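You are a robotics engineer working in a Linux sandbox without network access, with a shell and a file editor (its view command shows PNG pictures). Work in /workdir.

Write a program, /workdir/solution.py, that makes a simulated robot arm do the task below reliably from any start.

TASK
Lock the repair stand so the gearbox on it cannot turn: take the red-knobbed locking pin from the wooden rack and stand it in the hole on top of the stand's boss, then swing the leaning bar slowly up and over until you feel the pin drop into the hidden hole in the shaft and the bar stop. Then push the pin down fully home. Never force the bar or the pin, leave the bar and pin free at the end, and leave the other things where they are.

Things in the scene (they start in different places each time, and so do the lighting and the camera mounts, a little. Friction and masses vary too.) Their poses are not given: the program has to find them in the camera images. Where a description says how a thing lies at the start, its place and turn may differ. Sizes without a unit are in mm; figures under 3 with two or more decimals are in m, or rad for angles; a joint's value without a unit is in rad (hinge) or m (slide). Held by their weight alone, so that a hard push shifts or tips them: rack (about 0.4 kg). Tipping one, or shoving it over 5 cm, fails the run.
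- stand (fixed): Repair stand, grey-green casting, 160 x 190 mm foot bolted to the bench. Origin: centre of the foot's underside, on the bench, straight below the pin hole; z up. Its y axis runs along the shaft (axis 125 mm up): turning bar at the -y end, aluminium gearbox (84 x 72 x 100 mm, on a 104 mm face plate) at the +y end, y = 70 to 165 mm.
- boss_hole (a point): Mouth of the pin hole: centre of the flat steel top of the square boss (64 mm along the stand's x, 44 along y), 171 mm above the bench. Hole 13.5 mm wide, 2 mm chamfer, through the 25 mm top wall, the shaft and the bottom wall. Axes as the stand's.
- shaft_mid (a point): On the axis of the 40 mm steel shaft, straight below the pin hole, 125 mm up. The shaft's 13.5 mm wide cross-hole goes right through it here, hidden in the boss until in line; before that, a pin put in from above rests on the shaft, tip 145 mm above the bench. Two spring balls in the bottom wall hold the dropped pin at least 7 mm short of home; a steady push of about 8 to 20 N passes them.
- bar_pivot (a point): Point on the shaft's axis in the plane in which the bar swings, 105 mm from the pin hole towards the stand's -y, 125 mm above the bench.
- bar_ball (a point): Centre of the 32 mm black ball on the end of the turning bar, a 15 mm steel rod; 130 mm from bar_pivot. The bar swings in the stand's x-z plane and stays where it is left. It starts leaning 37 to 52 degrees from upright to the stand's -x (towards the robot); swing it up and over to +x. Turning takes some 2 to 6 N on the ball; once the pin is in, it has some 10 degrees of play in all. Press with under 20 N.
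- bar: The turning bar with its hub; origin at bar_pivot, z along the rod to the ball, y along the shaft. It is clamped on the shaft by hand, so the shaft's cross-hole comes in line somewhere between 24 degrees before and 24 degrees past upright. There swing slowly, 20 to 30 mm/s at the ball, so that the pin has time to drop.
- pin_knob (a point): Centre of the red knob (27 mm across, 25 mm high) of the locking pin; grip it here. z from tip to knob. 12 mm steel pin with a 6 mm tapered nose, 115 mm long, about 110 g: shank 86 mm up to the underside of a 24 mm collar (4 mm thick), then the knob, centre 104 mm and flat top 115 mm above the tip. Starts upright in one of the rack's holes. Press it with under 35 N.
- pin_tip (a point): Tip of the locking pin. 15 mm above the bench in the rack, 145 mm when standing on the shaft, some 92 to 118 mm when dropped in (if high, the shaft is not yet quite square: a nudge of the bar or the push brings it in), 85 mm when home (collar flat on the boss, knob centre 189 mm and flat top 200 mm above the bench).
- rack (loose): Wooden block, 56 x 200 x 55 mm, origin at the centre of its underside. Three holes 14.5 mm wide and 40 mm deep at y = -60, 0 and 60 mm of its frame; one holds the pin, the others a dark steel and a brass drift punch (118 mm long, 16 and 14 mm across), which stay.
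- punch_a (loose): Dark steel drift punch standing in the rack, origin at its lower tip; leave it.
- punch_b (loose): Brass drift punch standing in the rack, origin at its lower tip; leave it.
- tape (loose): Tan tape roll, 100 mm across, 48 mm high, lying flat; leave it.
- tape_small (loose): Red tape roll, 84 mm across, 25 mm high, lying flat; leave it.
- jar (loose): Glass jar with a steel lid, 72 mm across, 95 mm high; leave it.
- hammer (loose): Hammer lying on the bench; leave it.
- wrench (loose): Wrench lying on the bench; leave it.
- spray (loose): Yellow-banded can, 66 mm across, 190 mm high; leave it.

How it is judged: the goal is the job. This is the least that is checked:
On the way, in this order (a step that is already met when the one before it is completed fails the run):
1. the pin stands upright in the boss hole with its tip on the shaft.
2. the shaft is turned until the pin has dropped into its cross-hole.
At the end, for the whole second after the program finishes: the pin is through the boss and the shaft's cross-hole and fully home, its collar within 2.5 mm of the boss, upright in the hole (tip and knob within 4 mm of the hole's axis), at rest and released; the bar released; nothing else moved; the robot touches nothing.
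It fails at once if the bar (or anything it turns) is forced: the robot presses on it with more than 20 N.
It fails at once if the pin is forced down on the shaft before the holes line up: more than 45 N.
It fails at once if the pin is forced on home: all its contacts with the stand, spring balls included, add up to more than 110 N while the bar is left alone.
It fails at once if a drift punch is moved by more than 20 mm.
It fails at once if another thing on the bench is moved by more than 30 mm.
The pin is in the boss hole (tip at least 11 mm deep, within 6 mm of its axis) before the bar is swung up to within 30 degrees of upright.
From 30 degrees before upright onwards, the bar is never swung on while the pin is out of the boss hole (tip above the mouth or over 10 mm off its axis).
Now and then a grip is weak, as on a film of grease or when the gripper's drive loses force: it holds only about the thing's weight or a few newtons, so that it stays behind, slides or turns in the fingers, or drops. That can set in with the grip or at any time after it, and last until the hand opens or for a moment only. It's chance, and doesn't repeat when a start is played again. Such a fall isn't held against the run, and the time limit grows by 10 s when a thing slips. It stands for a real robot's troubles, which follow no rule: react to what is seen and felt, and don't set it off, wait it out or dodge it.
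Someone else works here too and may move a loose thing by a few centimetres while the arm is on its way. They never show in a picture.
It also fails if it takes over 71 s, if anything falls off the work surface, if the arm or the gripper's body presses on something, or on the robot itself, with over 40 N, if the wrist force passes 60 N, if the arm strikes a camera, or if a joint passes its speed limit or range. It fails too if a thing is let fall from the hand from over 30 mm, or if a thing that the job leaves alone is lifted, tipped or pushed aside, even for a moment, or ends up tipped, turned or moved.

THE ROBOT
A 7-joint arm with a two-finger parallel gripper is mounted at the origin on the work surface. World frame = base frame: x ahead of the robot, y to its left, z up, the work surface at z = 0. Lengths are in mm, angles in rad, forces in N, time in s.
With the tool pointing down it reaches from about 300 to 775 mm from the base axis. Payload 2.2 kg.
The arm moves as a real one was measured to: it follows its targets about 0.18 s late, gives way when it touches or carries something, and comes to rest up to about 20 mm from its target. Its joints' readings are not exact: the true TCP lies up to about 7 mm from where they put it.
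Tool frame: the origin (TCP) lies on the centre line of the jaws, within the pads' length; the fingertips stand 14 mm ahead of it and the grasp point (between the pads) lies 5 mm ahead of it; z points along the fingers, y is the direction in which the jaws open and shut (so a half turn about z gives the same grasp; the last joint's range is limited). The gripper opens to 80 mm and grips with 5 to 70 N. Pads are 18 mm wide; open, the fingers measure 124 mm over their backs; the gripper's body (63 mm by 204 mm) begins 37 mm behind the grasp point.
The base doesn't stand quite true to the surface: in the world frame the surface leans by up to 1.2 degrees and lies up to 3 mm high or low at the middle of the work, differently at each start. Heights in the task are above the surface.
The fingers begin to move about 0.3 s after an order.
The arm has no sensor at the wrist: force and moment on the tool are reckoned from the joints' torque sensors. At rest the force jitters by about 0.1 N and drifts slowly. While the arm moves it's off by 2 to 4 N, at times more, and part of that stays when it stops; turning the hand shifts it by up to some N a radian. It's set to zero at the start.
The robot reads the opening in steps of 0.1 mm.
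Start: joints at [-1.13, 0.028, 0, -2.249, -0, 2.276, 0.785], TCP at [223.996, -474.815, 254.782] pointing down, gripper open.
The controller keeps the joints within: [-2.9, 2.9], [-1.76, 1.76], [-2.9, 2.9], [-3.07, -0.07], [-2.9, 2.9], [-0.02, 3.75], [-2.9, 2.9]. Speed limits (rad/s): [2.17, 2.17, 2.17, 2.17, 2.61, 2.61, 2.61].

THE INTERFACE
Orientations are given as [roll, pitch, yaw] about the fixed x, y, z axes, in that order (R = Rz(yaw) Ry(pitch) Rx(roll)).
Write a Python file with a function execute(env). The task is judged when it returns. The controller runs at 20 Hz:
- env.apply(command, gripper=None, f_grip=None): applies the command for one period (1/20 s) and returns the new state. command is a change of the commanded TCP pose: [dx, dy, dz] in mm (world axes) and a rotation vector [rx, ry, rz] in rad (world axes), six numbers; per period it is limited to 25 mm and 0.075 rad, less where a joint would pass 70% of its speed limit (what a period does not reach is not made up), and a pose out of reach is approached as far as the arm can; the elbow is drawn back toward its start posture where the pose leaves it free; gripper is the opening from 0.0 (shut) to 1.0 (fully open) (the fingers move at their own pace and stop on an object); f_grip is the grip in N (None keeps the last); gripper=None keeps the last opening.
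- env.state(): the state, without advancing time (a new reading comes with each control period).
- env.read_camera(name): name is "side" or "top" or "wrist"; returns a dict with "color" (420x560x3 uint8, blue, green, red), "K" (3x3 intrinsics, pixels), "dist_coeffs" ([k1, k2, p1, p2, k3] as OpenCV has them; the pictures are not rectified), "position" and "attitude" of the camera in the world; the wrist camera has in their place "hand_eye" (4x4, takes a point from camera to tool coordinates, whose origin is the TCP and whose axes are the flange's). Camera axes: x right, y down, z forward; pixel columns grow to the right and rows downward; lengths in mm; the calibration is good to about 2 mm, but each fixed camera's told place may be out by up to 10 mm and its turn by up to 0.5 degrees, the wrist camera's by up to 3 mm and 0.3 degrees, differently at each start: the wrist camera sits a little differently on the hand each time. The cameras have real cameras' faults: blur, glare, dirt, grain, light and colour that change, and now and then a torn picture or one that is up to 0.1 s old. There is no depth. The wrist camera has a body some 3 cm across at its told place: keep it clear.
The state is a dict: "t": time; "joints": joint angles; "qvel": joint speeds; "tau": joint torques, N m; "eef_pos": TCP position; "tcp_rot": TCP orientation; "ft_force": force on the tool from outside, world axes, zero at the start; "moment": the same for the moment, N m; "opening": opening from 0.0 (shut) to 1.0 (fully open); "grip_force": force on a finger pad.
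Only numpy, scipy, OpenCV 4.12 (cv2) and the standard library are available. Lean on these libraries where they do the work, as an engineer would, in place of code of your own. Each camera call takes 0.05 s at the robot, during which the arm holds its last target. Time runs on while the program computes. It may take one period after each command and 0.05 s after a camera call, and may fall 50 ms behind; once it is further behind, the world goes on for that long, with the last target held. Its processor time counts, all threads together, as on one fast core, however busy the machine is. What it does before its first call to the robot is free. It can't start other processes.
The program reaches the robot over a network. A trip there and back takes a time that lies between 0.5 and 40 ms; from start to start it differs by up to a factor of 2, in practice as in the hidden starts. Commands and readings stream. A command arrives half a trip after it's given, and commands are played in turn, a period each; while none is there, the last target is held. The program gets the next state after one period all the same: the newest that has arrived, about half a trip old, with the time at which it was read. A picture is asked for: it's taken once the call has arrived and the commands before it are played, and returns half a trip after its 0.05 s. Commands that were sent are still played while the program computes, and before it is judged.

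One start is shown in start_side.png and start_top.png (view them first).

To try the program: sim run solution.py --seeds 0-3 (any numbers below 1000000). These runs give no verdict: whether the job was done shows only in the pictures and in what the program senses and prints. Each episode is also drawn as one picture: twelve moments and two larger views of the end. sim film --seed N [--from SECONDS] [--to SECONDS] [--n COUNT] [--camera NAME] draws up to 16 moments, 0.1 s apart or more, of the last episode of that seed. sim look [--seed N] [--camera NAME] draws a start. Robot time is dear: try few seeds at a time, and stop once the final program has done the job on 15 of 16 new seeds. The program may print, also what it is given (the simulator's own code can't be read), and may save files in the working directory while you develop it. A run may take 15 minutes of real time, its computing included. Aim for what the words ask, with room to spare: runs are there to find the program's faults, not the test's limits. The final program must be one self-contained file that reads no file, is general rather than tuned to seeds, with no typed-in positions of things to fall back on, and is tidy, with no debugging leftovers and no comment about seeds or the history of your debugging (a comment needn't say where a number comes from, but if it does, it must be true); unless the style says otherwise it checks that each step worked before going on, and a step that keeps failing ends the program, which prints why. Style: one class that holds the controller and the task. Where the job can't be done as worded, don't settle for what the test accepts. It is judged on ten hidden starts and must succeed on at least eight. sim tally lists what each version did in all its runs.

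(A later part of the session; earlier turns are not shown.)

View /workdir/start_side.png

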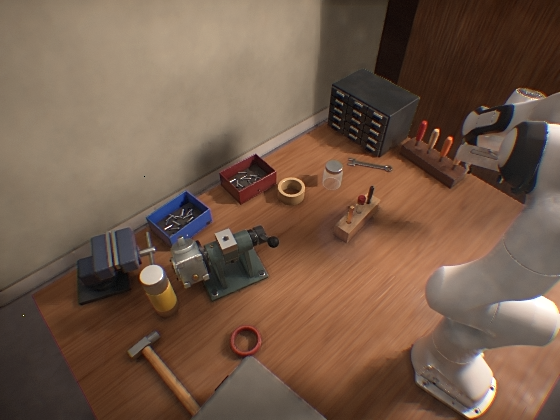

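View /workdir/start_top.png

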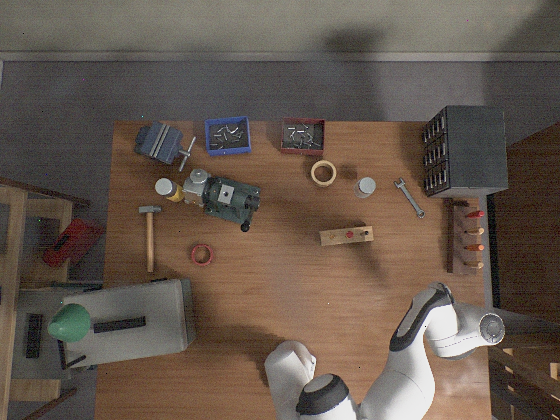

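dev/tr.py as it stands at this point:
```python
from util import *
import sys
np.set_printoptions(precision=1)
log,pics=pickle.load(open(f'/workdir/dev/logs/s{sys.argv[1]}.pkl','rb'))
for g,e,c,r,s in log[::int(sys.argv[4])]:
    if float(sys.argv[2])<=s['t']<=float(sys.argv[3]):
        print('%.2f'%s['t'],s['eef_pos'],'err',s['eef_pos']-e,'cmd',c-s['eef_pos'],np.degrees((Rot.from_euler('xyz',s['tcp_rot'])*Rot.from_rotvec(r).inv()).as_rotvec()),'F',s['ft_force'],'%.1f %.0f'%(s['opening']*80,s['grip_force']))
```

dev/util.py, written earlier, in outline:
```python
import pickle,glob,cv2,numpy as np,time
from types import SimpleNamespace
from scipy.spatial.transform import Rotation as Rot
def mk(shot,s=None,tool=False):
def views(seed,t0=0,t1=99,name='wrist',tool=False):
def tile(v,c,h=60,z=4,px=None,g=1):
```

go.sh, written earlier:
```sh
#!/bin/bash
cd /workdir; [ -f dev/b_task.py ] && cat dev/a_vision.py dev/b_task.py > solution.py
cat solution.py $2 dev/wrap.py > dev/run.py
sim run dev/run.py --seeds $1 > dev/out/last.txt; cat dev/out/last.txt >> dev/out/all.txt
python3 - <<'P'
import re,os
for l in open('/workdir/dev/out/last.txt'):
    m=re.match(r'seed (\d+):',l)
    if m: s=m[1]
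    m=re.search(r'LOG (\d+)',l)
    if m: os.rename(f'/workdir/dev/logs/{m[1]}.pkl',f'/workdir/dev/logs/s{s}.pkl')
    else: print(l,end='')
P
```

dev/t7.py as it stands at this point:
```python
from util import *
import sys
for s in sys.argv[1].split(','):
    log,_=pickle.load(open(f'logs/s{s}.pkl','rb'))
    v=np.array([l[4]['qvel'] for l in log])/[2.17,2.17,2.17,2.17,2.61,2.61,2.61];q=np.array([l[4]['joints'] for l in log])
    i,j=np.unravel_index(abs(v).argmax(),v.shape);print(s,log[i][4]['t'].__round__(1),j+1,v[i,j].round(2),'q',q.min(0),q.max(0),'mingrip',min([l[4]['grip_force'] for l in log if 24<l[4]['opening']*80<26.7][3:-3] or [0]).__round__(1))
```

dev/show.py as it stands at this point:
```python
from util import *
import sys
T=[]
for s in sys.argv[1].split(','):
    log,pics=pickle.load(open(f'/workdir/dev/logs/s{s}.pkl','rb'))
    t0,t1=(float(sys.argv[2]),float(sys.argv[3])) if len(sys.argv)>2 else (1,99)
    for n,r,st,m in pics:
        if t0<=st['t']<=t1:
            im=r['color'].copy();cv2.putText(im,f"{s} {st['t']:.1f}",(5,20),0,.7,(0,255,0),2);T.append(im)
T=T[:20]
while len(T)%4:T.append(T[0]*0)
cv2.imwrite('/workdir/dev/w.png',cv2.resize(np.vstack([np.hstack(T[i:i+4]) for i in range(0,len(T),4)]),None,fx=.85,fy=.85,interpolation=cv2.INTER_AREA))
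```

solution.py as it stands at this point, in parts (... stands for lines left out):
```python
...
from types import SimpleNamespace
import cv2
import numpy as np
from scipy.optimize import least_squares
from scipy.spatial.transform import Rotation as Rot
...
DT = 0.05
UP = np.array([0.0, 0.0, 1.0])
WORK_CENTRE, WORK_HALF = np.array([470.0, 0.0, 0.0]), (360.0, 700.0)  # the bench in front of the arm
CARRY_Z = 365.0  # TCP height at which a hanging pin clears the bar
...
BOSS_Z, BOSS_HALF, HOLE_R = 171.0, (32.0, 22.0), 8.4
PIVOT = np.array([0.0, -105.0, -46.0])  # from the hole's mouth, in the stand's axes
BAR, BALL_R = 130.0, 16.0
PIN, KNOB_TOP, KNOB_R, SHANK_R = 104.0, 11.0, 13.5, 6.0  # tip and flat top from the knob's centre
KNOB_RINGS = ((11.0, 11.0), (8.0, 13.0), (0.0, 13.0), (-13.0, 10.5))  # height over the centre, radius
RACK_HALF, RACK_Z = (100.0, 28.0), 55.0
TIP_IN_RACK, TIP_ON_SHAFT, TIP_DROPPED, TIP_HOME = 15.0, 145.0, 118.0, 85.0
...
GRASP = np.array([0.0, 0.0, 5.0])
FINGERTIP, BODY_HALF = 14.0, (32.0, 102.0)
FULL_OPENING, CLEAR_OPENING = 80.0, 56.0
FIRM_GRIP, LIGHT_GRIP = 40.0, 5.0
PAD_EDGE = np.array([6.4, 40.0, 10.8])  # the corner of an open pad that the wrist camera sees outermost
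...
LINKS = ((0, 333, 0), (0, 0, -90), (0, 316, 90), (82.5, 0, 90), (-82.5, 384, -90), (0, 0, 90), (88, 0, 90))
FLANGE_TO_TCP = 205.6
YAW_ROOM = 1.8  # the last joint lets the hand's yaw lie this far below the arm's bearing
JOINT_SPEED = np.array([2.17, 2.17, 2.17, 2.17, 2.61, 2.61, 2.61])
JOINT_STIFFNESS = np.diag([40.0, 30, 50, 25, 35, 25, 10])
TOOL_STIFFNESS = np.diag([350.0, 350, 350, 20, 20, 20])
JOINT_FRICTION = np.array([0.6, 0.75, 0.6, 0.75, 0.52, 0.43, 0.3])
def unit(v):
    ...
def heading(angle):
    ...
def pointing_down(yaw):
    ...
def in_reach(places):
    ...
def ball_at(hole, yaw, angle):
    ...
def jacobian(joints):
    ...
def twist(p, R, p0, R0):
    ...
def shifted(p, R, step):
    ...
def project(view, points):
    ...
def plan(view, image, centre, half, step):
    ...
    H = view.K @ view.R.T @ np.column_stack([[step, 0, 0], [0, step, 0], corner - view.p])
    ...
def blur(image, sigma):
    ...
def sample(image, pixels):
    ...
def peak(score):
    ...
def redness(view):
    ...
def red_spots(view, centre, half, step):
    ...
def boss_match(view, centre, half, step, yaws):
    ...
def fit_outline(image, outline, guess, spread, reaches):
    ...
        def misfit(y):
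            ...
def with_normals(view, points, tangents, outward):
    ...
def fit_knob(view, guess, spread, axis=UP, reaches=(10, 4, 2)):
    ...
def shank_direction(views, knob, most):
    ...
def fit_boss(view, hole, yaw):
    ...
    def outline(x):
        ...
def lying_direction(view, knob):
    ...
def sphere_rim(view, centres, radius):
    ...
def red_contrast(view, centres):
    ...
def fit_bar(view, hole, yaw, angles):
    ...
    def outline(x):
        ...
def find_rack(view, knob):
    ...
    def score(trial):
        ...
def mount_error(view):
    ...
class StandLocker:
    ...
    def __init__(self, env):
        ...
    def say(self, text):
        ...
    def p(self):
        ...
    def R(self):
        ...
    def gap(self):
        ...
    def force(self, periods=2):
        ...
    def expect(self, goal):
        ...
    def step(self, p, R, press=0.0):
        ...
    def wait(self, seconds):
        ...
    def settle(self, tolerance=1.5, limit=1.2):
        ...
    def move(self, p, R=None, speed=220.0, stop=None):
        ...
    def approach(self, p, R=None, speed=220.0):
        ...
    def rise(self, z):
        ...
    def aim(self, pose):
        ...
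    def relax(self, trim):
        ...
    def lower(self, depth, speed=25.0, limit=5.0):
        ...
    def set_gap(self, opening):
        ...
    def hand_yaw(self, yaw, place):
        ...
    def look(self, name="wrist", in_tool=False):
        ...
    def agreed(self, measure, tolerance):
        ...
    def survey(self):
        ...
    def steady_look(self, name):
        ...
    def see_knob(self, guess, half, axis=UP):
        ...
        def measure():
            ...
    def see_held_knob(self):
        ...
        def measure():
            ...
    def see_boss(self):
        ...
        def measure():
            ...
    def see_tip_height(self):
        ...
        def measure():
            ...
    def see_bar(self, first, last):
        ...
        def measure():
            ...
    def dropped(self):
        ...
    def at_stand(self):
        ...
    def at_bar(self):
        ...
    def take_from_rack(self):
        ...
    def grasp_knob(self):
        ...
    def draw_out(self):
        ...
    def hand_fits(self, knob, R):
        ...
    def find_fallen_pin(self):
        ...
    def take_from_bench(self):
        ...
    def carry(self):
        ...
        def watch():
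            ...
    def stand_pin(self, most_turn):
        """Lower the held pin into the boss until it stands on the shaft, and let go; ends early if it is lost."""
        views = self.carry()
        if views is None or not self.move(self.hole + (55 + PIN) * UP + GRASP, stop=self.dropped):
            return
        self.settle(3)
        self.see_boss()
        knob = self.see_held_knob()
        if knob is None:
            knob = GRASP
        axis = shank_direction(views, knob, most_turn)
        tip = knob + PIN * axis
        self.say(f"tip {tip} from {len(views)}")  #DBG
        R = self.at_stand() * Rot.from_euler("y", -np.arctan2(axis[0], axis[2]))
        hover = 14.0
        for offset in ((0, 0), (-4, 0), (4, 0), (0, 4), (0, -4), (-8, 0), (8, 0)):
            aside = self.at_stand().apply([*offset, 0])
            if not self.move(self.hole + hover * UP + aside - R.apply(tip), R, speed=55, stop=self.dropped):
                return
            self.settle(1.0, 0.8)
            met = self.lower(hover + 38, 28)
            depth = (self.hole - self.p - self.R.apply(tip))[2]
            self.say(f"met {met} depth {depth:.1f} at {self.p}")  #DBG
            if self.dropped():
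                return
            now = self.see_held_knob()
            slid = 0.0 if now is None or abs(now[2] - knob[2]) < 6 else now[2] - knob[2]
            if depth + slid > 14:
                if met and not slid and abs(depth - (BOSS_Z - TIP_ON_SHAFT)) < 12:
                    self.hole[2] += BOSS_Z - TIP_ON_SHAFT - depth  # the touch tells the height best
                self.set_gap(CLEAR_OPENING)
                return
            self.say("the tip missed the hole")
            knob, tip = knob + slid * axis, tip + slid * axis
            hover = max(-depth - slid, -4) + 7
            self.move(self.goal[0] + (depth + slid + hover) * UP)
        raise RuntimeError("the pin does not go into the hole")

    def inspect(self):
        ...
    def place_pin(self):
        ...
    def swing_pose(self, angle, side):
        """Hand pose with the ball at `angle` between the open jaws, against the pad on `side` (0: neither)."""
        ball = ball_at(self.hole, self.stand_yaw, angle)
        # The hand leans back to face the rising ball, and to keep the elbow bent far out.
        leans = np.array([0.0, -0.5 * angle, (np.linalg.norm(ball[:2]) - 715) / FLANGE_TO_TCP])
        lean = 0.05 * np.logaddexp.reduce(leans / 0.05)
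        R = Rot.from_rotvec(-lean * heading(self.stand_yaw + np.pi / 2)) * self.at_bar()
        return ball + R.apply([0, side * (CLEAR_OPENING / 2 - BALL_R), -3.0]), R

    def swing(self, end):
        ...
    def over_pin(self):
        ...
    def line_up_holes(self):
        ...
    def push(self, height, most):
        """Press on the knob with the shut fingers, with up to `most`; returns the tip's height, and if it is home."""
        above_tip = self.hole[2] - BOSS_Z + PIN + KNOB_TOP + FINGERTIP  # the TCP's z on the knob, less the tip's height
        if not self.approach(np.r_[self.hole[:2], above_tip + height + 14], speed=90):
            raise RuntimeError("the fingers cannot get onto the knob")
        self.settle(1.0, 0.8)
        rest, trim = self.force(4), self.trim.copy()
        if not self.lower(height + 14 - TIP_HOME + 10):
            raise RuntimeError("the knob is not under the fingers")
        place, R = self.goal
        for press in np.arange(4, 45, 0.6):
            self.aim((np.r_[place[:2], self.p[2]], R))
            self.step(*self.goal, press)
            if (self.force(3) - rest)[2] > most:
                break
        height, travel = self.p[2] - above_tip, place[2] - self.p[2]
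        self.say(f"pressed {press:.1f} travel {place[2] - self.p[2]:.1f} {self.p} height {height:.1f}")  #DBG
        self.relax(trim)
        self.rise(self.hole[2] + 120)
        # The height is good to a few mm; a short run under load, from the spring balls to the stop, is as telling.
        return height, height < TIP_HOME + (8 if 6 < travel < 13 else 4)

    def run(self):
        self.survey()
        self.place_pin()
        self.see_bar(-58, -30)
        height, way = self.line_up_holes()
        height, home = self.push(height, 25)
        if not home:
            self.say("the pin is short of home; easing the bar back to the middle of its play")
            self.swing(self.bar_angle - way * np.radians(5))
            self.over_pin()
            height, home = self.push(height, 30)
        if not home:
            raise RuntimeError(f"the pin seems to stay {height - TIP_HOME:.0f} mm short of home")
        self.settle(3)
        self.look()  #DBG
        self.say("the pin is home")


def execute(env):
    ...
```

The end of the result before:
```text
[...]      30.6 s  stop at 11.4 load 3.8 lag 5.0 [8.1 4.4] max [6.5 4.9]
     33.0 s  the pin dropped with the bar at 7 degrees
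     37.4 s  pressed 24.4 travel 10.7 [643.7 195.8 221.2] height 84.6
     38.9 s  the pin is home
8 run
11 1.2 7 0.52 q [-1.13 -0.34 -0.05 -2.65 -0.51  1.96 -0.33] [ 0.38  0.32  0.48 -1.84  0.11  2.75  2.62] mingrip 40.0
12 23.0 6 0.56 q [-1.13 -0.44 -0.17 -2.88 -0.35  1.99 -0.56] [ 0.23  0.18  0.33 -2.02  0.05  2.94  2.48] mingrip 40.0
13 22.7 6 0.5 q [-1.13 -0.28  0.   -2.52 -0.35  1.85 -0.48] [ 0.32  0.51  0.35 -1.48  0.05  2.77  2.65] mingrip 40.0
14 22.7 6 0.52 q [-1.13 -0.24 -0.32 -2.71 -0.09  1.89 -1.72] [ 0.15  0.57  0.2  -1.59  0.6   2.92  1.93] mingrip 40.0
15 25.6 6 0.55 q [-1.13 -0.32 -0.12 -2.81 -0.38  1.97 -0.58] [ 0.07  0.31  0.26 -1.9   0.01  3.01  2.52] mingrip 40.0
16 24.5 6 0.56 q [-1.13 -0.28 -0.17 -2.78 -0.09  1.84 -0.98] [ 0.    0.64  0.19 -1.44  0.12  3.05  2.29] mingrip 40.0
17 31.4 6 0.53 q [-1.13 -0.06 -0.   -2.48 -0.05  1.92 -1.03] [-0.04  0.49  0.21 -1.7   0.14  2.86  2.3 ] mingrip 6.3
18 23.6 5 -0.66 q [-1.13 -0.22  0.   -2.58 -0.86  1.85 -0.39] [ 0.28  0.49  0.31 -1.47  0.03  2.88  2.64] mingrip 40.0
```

```bash
cd /workdir/dev; python3 tr.py 18 21.5 25.5 5 | cut -c1-110; python3 - <<'E'
s=open('b_task.py').read()
def rep(a,b):
    global s
    assert a in s,a
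    s=s.replace(a,b)
rep('''            if (self.force(3) - rest)[2] > most:
''','''            felt = (self.force(3) - rest)[2]
            if max((felt + press) / 2, felt - 3) > most:  # either figure alone can be several newtons off
''')
rep("self.lower(hover + 38, 28)","self.lower(hover + 38, 28, limit=7.0)")
rep("-0.5 * angle","-0.42 * angle")
rep("self.push(height, 30)","self.push(height, 29)")
open('b_task.py','w').write(s)
E
cat > exp2.py <<'E'

_step=StandLocker.step
def _s(self,*a):
    n=self.__dict__.setdefault('n',0)
    if n or (self.p[2]>250 and 24<self.gap<27 and self.opening==0):
        self.n+=1
        N=[2,18,24,30][int(self.hole[0]/3+self.hole[1]/3)%4] if n==0 else self.N
        self.N=N
        if N<=n<N+5:
            self.opening=31
            if n==N:self.say(f'FORCED DROP {self.p}')
        elif n==N+9: self.opening=0
    _step(self,*a)
StandLocker.step=_s
E
F='grep -v "  held\|in boss\|  bar \[\|drawn, pic\|printed\|boss \["'; ./go.sh 20-25 dev/exp2.py | eval $F
```

```text
21.68 [547.  137.6 319. ] err [0.6 0.2 0.3] cmd [-19.9  -5.9   4.2] [  0.1  -0.  -13.5] F [ 0.2 -3.7 -0.3] 56.
21.93 [531.9 133.8 319. ] err [ 0.5 -0.8  0.3] cmd [-19.   -3.7   4.1] [ -0.   -0.  -12.2] F [ 1.7 -3.2 -0.6] 
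22.18 [518.1 130.5 319. ] err [ 0.2 -1.7  0.3] cmd [-17.6  -0.4   3.9] [ -0.2  -0.  -10.4] F [ 4.3 -4.5 -1.5] 
22.43 [506.  130.3 318.9] err [-0.6  0.2  0.2] cmd [-14.1  -3.    4. ] [ 0.1  0.1 -7.9] F [ 3.5 -3.5 -0.2] 56.
22.68 [497.5 128.  318.9] err [-0.8 -0.5  0.2] cmd [-10.8  -1.6   3.9] [ 0.1  0.1 -4.7] F [ 4.1 -4.7 -0.4] 56.
22.93 [492.4 127.4 318.8] err [-1.1 -0.3  0.1] cmd [-6.9 -1.   2.7] [ 0.2  0.5 -1.1] F [ 4.2 -4.8  0.5] 56.0 0
23.18 [495.9 129.1 313.6] err [3.2 1.5 1.3] cmd [-11.7  -1.  -19.4] [2.7 8.7 0.5] F [ 4.2 -4.7  0.7] 56.0 0
23.43 [498.  129.8 282.1] err [5.3 2.3 3.5] cmd [-16.9  -3.5 -18.8] [ 2.5 11.   0.7] F [ 4.4 -4.6  3.2] 56.0 0
23.68 [489.1 127.8 252.9] err [-3.6  0.3  1.3] cmd [  3.2  -3.7 -13.4] [0.2 1.8 0.5] F [ 4.3 -2.7  1.1] 56.0 0
23.93 [491.3 122.1 238.4] err [-8.2 -3.7  2.4] cmd [ 21.9   3.  -21.8] [0.2 0.6 0.3] F [ 4.  -4.9  0.8] 56.0 0
24.18 [504.8 124.  216.6] err [-6.2  1.2  3.3] cmd [ 12.6  -2.3 -10.7] [0.1 0.6 0.3] F [ 4.4 -3.5  0.2] 56.0 0
24.43 [511.2 121.5 205.2] err [-1.6 -0.8 -4.4] cmd [4.3 1.9 6.1] [0.5 1.  0.2] F [ 2.9 -3.9  0.9] 56.0 0
24.68 [512.9 124.  207.4] err [ 0.   1.7 -2.2] cmd [-0.2 -1.8  6.8] [0.5 0.6 0.3] F [ 4.8 -5.9 -0.1] 56.0 0
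24.93 [513.1 124.5 209.1] err [ 0.2  2.2 -0.5] cmd [-1.4 -3.9  6.8] [0.4 0.3 0.4] F [ 7.1 -5.3  1. ] 56.0 0
25.24 [513.3 123.5 210.5] err [0.4 1.2 1. ] cmd [-0.3 -3.3  4.4] [0.3 0.1 0.2] F [ 5.  -3.2  1.2] 56.0 0
25.49 [515.5 121.2 212.1] err [-2.   0.1 -0. ] cmd [11.3 -3.1  6.8] [ 0.2 -0.5 -0.2] F [ 3.1 -2.1  1.4] 56.0 0
seed 20: ran (29.67 s, 0.2 s of it while the program computed)
  peaks (forces smoothed over 0.04 s; joint_speed as a share of its limit): {'wrist_N': 10.03, 'joint_speed': 0.41}
      0.5 s  boss near [656.  18.], pin near [ 401. -183.]
      3.0 s  knob [ 406.8 -179.2  128.6] 0.39 0.90
      3.1 s  knob [ 406.7 -179.3  128.7] 0.39 0.88
      5.0 s  knob [ 407.9 -176.7  125.1] 0.48 0.96
      5.0 s  knob [ 408.  -176.7  125. ] 0.49 0.92
      9.6 s  FORCED DROP [ 410.  -178.3  286.6]
     10.6 s  the pin slipped out of the hand
     15.1 s  the pin lies at [ 504. -206.]
     17.5 s  knob [ 503.5 -196.3   28.4] 0.23 0.54
     17.6 s  knob [ 493.8 -201.9    7.7] 0.23 0.65
     17.6 s  knob [ 492.4 -200.9    5.3] 0.23 0.58
     23.4 s  the pin slipped out of the hand
     28.3 s  the pin lies at [ 454. -239.]
    stopped: the pin fell where the hand has no room to pick it up
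seed 21: ran (69.38 s, 0.23 s of it while the program computed)
  peaks (forces smoothed over 0.04 s; joint_speed as a share of its limit): {'wrist_N': 27.47, 'joint_speed': 0.51}
      0.5 s  boss near [560. 252.], pin near [ 506. -429.]
      2.8 s  knob [ 499.8 -442.7  131.3] 0.35 1.00
      2.9 s  knob [ 500.  -442.7  130.7] 0.35 0.96
      4.7 s  knob [ 500.4 -441.9  132.6] 0.38 0.77
      4.8 s  knob [ 499.9 -442.6  133.7] 0.39 0.67
      7.6 s  the grip is weak
     10.3 s  knob [ 500.8 -443.3  133.3] 0.40 0.85
     10.4 s  knob [ 500.7 -442.7  133.1] 0.39 0.75
     16.2 s  FORCED DROP [ 513.3 -363.2  366.5]
     17.3 s  the pin slipped out of the hand
     22.4 s  the pin lies at [ 550. -129.]
     25.9 s  knob [ 544.  -133.    33.4] 0.51 0.58
     25.9 s  knob [ 544.6 -132.    31.4] 0.50 0.62
     38.0 s  tip [-36.    1.1 102.7] from 5
     40.7 s  met True depth 3.1 at [561.  230.8 280.7]
     40.8 s  the tip missed the hole
     43.4 s  met False depth 29.9 at [559.7 236.  253.8]
     46.6 s  the pin stands in the boss, tip about 147 mm above the bench
     59.5 s  stop at 31.0 load 3.6 lag 3.3 [6.4 2.8] max [6.2 4.5]
     61.9 s  the pin dropped with the bar at 28 degrees
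     66.4 s  pressed 24.4 travel 10.9 [557.5 237.8 217.5] height 84.3
     68.0 s  the pin is home
seed 22: ran (52.75 s, 0.21 s of it while the program computed)
  peaks (forces smoothed over 0.04 s; joint_speed as a share of its limit): {'wrist_N': 4.77, 'joint_speed': 0.46}
      0.5 s  boss near [641. 135.], pin near [ 575. -435.]
      3.1 s  knob [ 580.  -431.4  122.9] 0.38 1.00
      3.1 s  knob [ 580.  -431.2  122.5] 0.38 0.96
      4.7 s  knob [ 580.5 -429.7  123.7] 0.32 0.71
      4.8 s  knob [ 580.7 -429.5  123.5] 0.32 0.71
     10.1 s  FORCED DROP [ 598.  -339.5  366.8]
     11.2 s  the pin slipped out of the hand
     16.8 s  the pin lies at [632. -92.]
     20.2 s  knob [647.2 -69.8 -11.2] 0.41 0.56
     20.3 s  knob [632.5 -99.4  32.3] 0.43 0.65
     20.3 s  knob [638.1 -87.7  15. ] 0.42 0.60
     20.4 s  knob [635.1 -94.9  26. ] 0.42 0.48
     20.4 s  knob [ 633.1 -100.    32.8] 0.42 0.60
     25.8 s  the pin slipped out of the hand
     32.3 s  the pin lies at [632. -92.]
     35.7 s  knob [647.  -69.5 -11.1] 0.43 0.60
     35.7 s  knob [638.8 -87.3  15.4] 0.42 0.56
     35.8 s  knob [633.6 -99.6  32.4] 0.42 0.56
     35.9 s  knob [633.5 -99.9  32.9] 0.42 0.56
     41.2 s  the pin slipped out of the hand
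     47.7 s  the pin lies at [641. -95.]
     51.2 s  knob [655.7 -48.3 -51.3] 0.41 0.42
     51.2 s  knob [650.3 -88.   13.7] 0.40 0.54
     51.3 s  knob [657.  -76.1  -4.5] 0.40 0.79
     51.3 s  knob [656.6 -71.9 -11.4] 0.40 0.25
     51.4 s  knob [653.3 -83.    5.4] 0.40 0.56
    stopped: the pin keeps getting lost
seed 23: ran (22.65 s, 0.16 s of it while the program computed)
  peaks (forces smoothed over 0.04 s; joint_speed as a share of its limit): {'wrist_N': 2.4, 'joint_speed': 0.53}
      0.6 s  boss near [671. 204.], pin near [ 443. -282.]
      3.2 s  knob [ 449.8 -275.6  124.7] 0.22 0.85
      3.2 s  knob [ 449.9 -275.5  124.7] 0.24 0.90
      5.1 s  knob [ 450.2 -274.9  126.6] 0.27 0.90
      5.1 s  knob [ 450.1 -274.9  126.6] 0.28 0.96
     11.2 s  FORCED DROP [ 516.1 -109.6  365. ]
     12.3 s  the pin slipped out of the hand
     21.4 s  the pin lies at [658. 122.]
    stopped: the pin fell where the hand has no room to pick it up
seed 24: ran (19.29 s, 0.08 s of it while the program computed)
  peaks (forces smoothed over 0.04 s; joint_speed as a share of its limit): {'wrist_N': 2.16, 'joint_speed': 0.42}
      0.5 s  boss near [521.  48.], pin near [ 434. -300.]
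      2.4 s  knob [ 443.  -318.4  110.7] 0.25 0.83
      2.5 s  knob [ 442.8 -318.6  111.5] 0.26 0.85
      4.4 s  knob [ 442.  -318.7  115.6] 0.31 0.79
      4.5 s  knob [ 441.9 -318.7  115.7] 0.31 0.81
      9.8 s  FORCED DROP [ 453.4 -287.1  362.4]
     10.8 s  the pin slipped out of the hand
     18.0 s  the pin lies at [491. -41.]
    stopped: the pin fell where the hand has no room to pick it up
seed 25: ran (33.47 s, 0.1 s of it while the program computed)
  peaks (forces smoothed over 0.04 s; joint_speed as a share of its limit): {'wrist_N': 3.67, 'joint_speed': 0.51}
      0.5 s  boss near [596. 123.], pin near [ 407. -213.]
      2.9 s  knob [ 417.  -215.7  125.5] 0.35 0.81
      3.0 s  knob [ 417.  -215.7  125.5] 0.37 0.79
      4.8 s  knob [ 417.4 -213.8  125.6] 0.41 0.81
      4.8 s  knob [ 417.5 -213.9  125.7] 0.40 0.71
     10.8 s  FORCED DROP [509.6 -33.9 365.1]
     11.8 s  the pin slipped out of the hand
     13.9 s  the pin stands in the boss, tip about 71 mm above the bench
     26.6 s  stop at 34.5 load 1.0 lag 0.0 [ 2.2 -0.2] max [2.9 5.2]
     29.5 s  the pin dropped with the bar at 34 degrees
    stopped: the knob is not under the fingers
6 run
```

```bash
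cd /workdir/dev; cat > t9.py <<'E'
from util import *
T=[]
for s,ts in ((20,(13.5,15.0,17.7,22.0,28.3)),(21,(22.3,25.9,36.2,37.9,40.7)),(22,(16.7,20.4)),(23,(18.5,21.4)),(24,(15.5,18)),(25,(13.7,13.9,29.5))):
    log,pics=pickle.load(open(f'logs/s{s}.pkl','rb'))
    for t in ts:
        n,r,st,m=min(pics,key=lambda p:abs(p[2]['t']-t));im=r['color'].copy();cv2.putText(im,f"{s} {st['t']:.1f}",(5,20),0,.7,(0,255,0),2);T.append(cv2.resize(im,None,fx=.85,fy=.85,interpolation=cv2.INTER_AREA))
sheet(T)
E
python3 t9.py; grep -A45 "^seed 25" out/last.txt | grep "boss"; python3 tr.py 20 17.7 23.5 4 | cut -c1-130
```

View /workdir/dev/w.png

```text
      0.5 s  boss near [596. 123.], pin near [ 407. -213.]
     13.7 s  boss [612.1 120.8 170.9] -4.3 0.89 0.96
     13.8 s  boss [612.1 120.9 170.3] -4.2 0.89 0.96
     13.8 s  in boss [ 3.1 12.2 -5.6] 81.0 0.44 0.05
     13.9 s  in boss [ 3.3 11.8 -5. ] 81.0 0.56 0.05
     13.9 s  the pin stands in the boss, tip about 71 mm above the bench
     29.5 s  in boss [ -3.9 -11.2   0.9] 99.0 0.50 0.03
     29.5 s  in boss [-4.1 -4.7 15.3] 85.0 0.48 0.04
17.75 [ 505.2 -206.6   78.9] err [ 1.2 -0.6  0.4] cmd [ 1.  -1.5 -0.4] [ 0.  -0.   0.2] F [-4.3 -0.9  0.6] 48.0 0
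17.95 [ 504.5 -206.5   77.3] err [ 1.3 -0.8  1.5] cmd [ -7.6   2.1 -19.2] [-0.  -0.1  0.2] F [-4.1 -0.6  1.6] 48.0 0
18.15 [ 497.7 -203.8   59.3] err [ 0.1 -0.2  4. ] cmd [ -7.4   2.  -27.5] [-0.1 -0.2  0.1] F [-2.2  0.   2.3] 48.0 0
18.35 [ 489.9 -200.6   31.9] err [-1.5  0.6 -1.2] cmd [ 1.1 -1.6 -3.4] [0.  0.  0.1] F [-4.4 -0.2 -0.1] 48.0 0
18.55 [ 487.7 -199.9   23.9] err [-2.5  0.9 -4.8] cmd [ 5.  -2.9 10.6] [0.1 0.2 0.1] F [-2.1 -1.5  1.8] 48.0 0
18.75 [ 490.6 -200.9   26.8] err [ 0.4 -0.2 -1.7] cmd [ 0.7 -1.3 11.2] [-0.1 -0.2  0.1] F [-3.  -0.2  2. ] 48.0 0
18.95 [ 491.9 -201.4   29.7] err [ 1.7 -0.7  1.2] cmd [-2.2 -0.2  7.3] [-0.2 -0.4  0.1] F [-1.1 -0.3 -0.6] 48.0 0
19.15 [ 491.5 -201.4   29.7] err [ 1.3 -0.7  1.2] cmd [-2.3  0.2  6.3] [-0.1 -0.2  0.1] F [-0.8  0.4  0.5] 48.0 0
19.35 [ 491.4 -201.4   29.7] err [ 1.2 -0.7  1.2] cmd [-2.6  0.5  5.7] [-0.1 -0.2  0.1] F [-0.7  0.7  0.5] 48.0 0
19.55 [ 491.2 -201.4   29.6] err [ 1.1 -0.7  1.1] cmd [-1.5  0.2  0.9] [-0.1 -0.2  0.1] F [-1.5  0.8  0.7] 48.0 0
19.75 [ 490.7 -201.2   28.6] err [ 0.5 -0.5  1.8] cmd [ 2.  -1.1 -6.8] [-0.1 -0.1  0.1] F [-1.2 -0.1  0.7] 48.0 0
19.95 [ 488.1 -200.3   23. ] err [-2.1  0.5  1. ] cmd [ 6.8 -2.8 -6.8] [0.1 0.3 0.1] F [-2.1 -0.7  2.2] 48.0 0
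20.15 [ 488.1 -200.2   20.3] err [ 0. -0. -0.] cmd [-0.1 -1.8  4.5] [ 0.1  0.3 -0.1] F [-6.8  1.2  7.9] 48.0 3
20.35 [ 488.2 -200.2   20.4] err [ 0.1 -0.   0.1] cmd [-2.1 -1.4  5.7] [ 0.1  0.3 -0.1] F [-6.5  1.3  5.5] 48.0 1
20.55 [ 488.6 -200.4   21. ] err [ 0.5 -0.2 -0.2] cmd [-4.  -0.9  9.6] [ 0.   0.2 -0.1] F [-3.9 -0.9  2.8] 48.0 0
20.75 [ 489.5 -200.8   22.8] err [ 1.4 -0.6 -0.4] cmd [-5.6 -0.3  8.2] [-0.1 -0.  -0.1] F [-3.8 -2.7  0.7] 48.0 0
20.95 [ 489.  -200.6   23.2] err [ 0.9 -0.4 -0.1] cmd [-5.4 -0.4  7.6] [-0.1 -0.  -0.1] F [-3.5 -1.7  0.7] 37.3 0
21.15 [ 488.7 -200.5   23.1] err [ 0.6 -0.3 -0.2] cmd [-5.  -0.5  7.8] [-0.1  0.  -0.1] F [-2.7 -1.2  0.4] 25.0 5
21.35 [ 488.9 -200.6   23.5] err [ 0.7 -0.3 -0.2] cmd [-2.5 -1.  17.4] [-0.1 -0.  -0.1] F [-3.9 -1.3 -0.4] 25.0 5
21.55 [ 490.7 -201.4   30.5] err [-0.4 -0.5 -2.8] cmd [ 3.5 -2.1 29.9] [-0.1 -0.1 -0.2] F [-3.3 -1.5 -1.1] 25.0 5
21.75 [ 495.2 -203.8   50.4] err [-1.2 -1.6 -1.3] cmd [ 7.5 -1.6 27.7] [-0.2  0.1 -0.2] F [-2.9  0.3 -0.1] 24.7 5
21.95 [ 502.3 -206.2   70.6] err [ 1.  -2.9  2.5] cmd [ 0.1  2.3 12. ] [-0.2 -0.1 -0.2] F [-3.6 -3.2  1.2] 24.4 5
22.15 [ 503.6 -205.5   77.3] err [ 0.9 -1.8  1.6] cmd [-6.1  3.6 28.8] [-0.1 -0.1 -0.2] F [-4.  -2.2  0.4] 24.3 5
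22.35 [ 504.  -205.8   95.7] err [ 1.3 -2.  -5.8] cmd [-6.9  4.3 60.3] [-0.1  0.2 -0.3] F [-2.2 -1.1 -2.4] 24.0 5
22.55 [ 504.4 -205.9  145.7] err [ 1.7 -2.2 -2.3] cmd [-8.4  5.2 66.4] [-0.   0.3 -0.3] F [-2.5 -1.4 -0.3] 20.1 4
22.75 [ 500.5 -204.2  205.4] err [-2.2 -0.5  2.1] cmd [-2.5  3.3 15.9] [-0.2 -0.  -0.3] F [-4.7 -2.1  2.5] 18.5 4
22.95 [ 500.5 -203.4  224.7] err [-2.3  0.3 10.4] cmd [  5.3  -0.3 -11.8] [-0.5 -0.9 -0.2] F [-2.2 -0.   2.5] 0.4 0
23.15 [ 500.1 -203.2  213.7] err [-2.6  0.5 -1. ] cmd [ 7.8 -1.2  3.3] [-0.1  0.1 -0.1] F [-3.  -1.2  0.6] 0.4 0
23.35 [ 503.5 -204.5  212.4] err [ 0.8 -0.8 -2.3] cmd [2.3 1.2 8.7] [-0.   0.1 -0.1] F [-3.2 -1.6  1.4] 0.4 0
```

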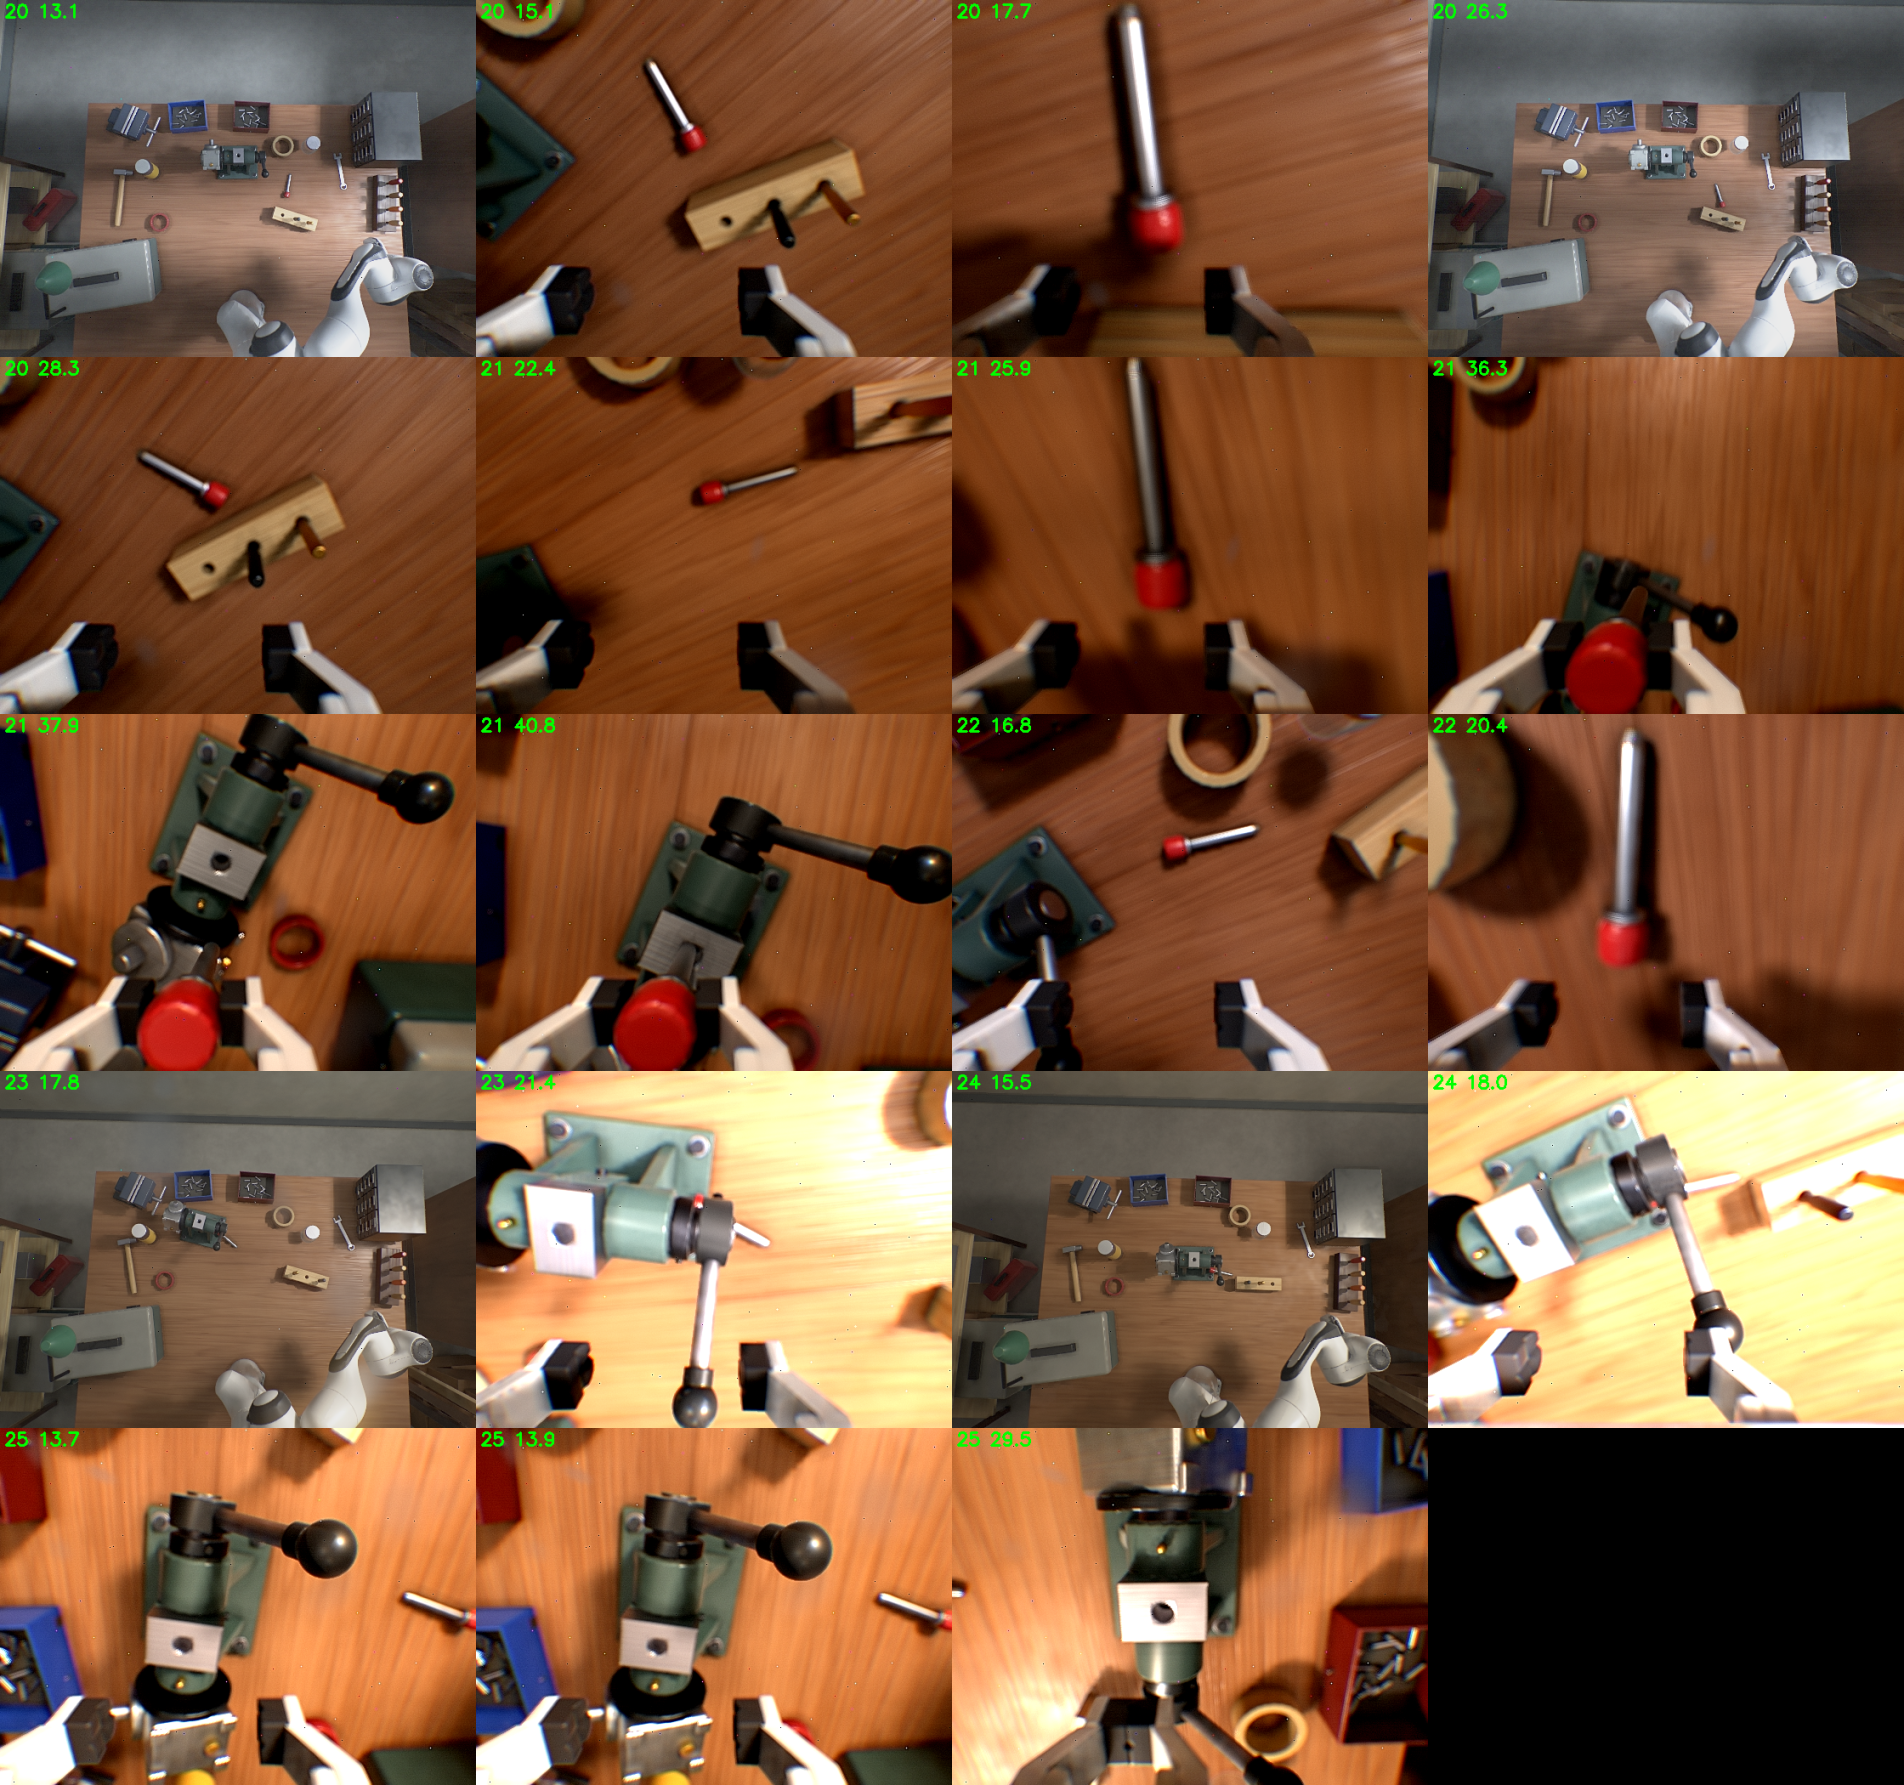

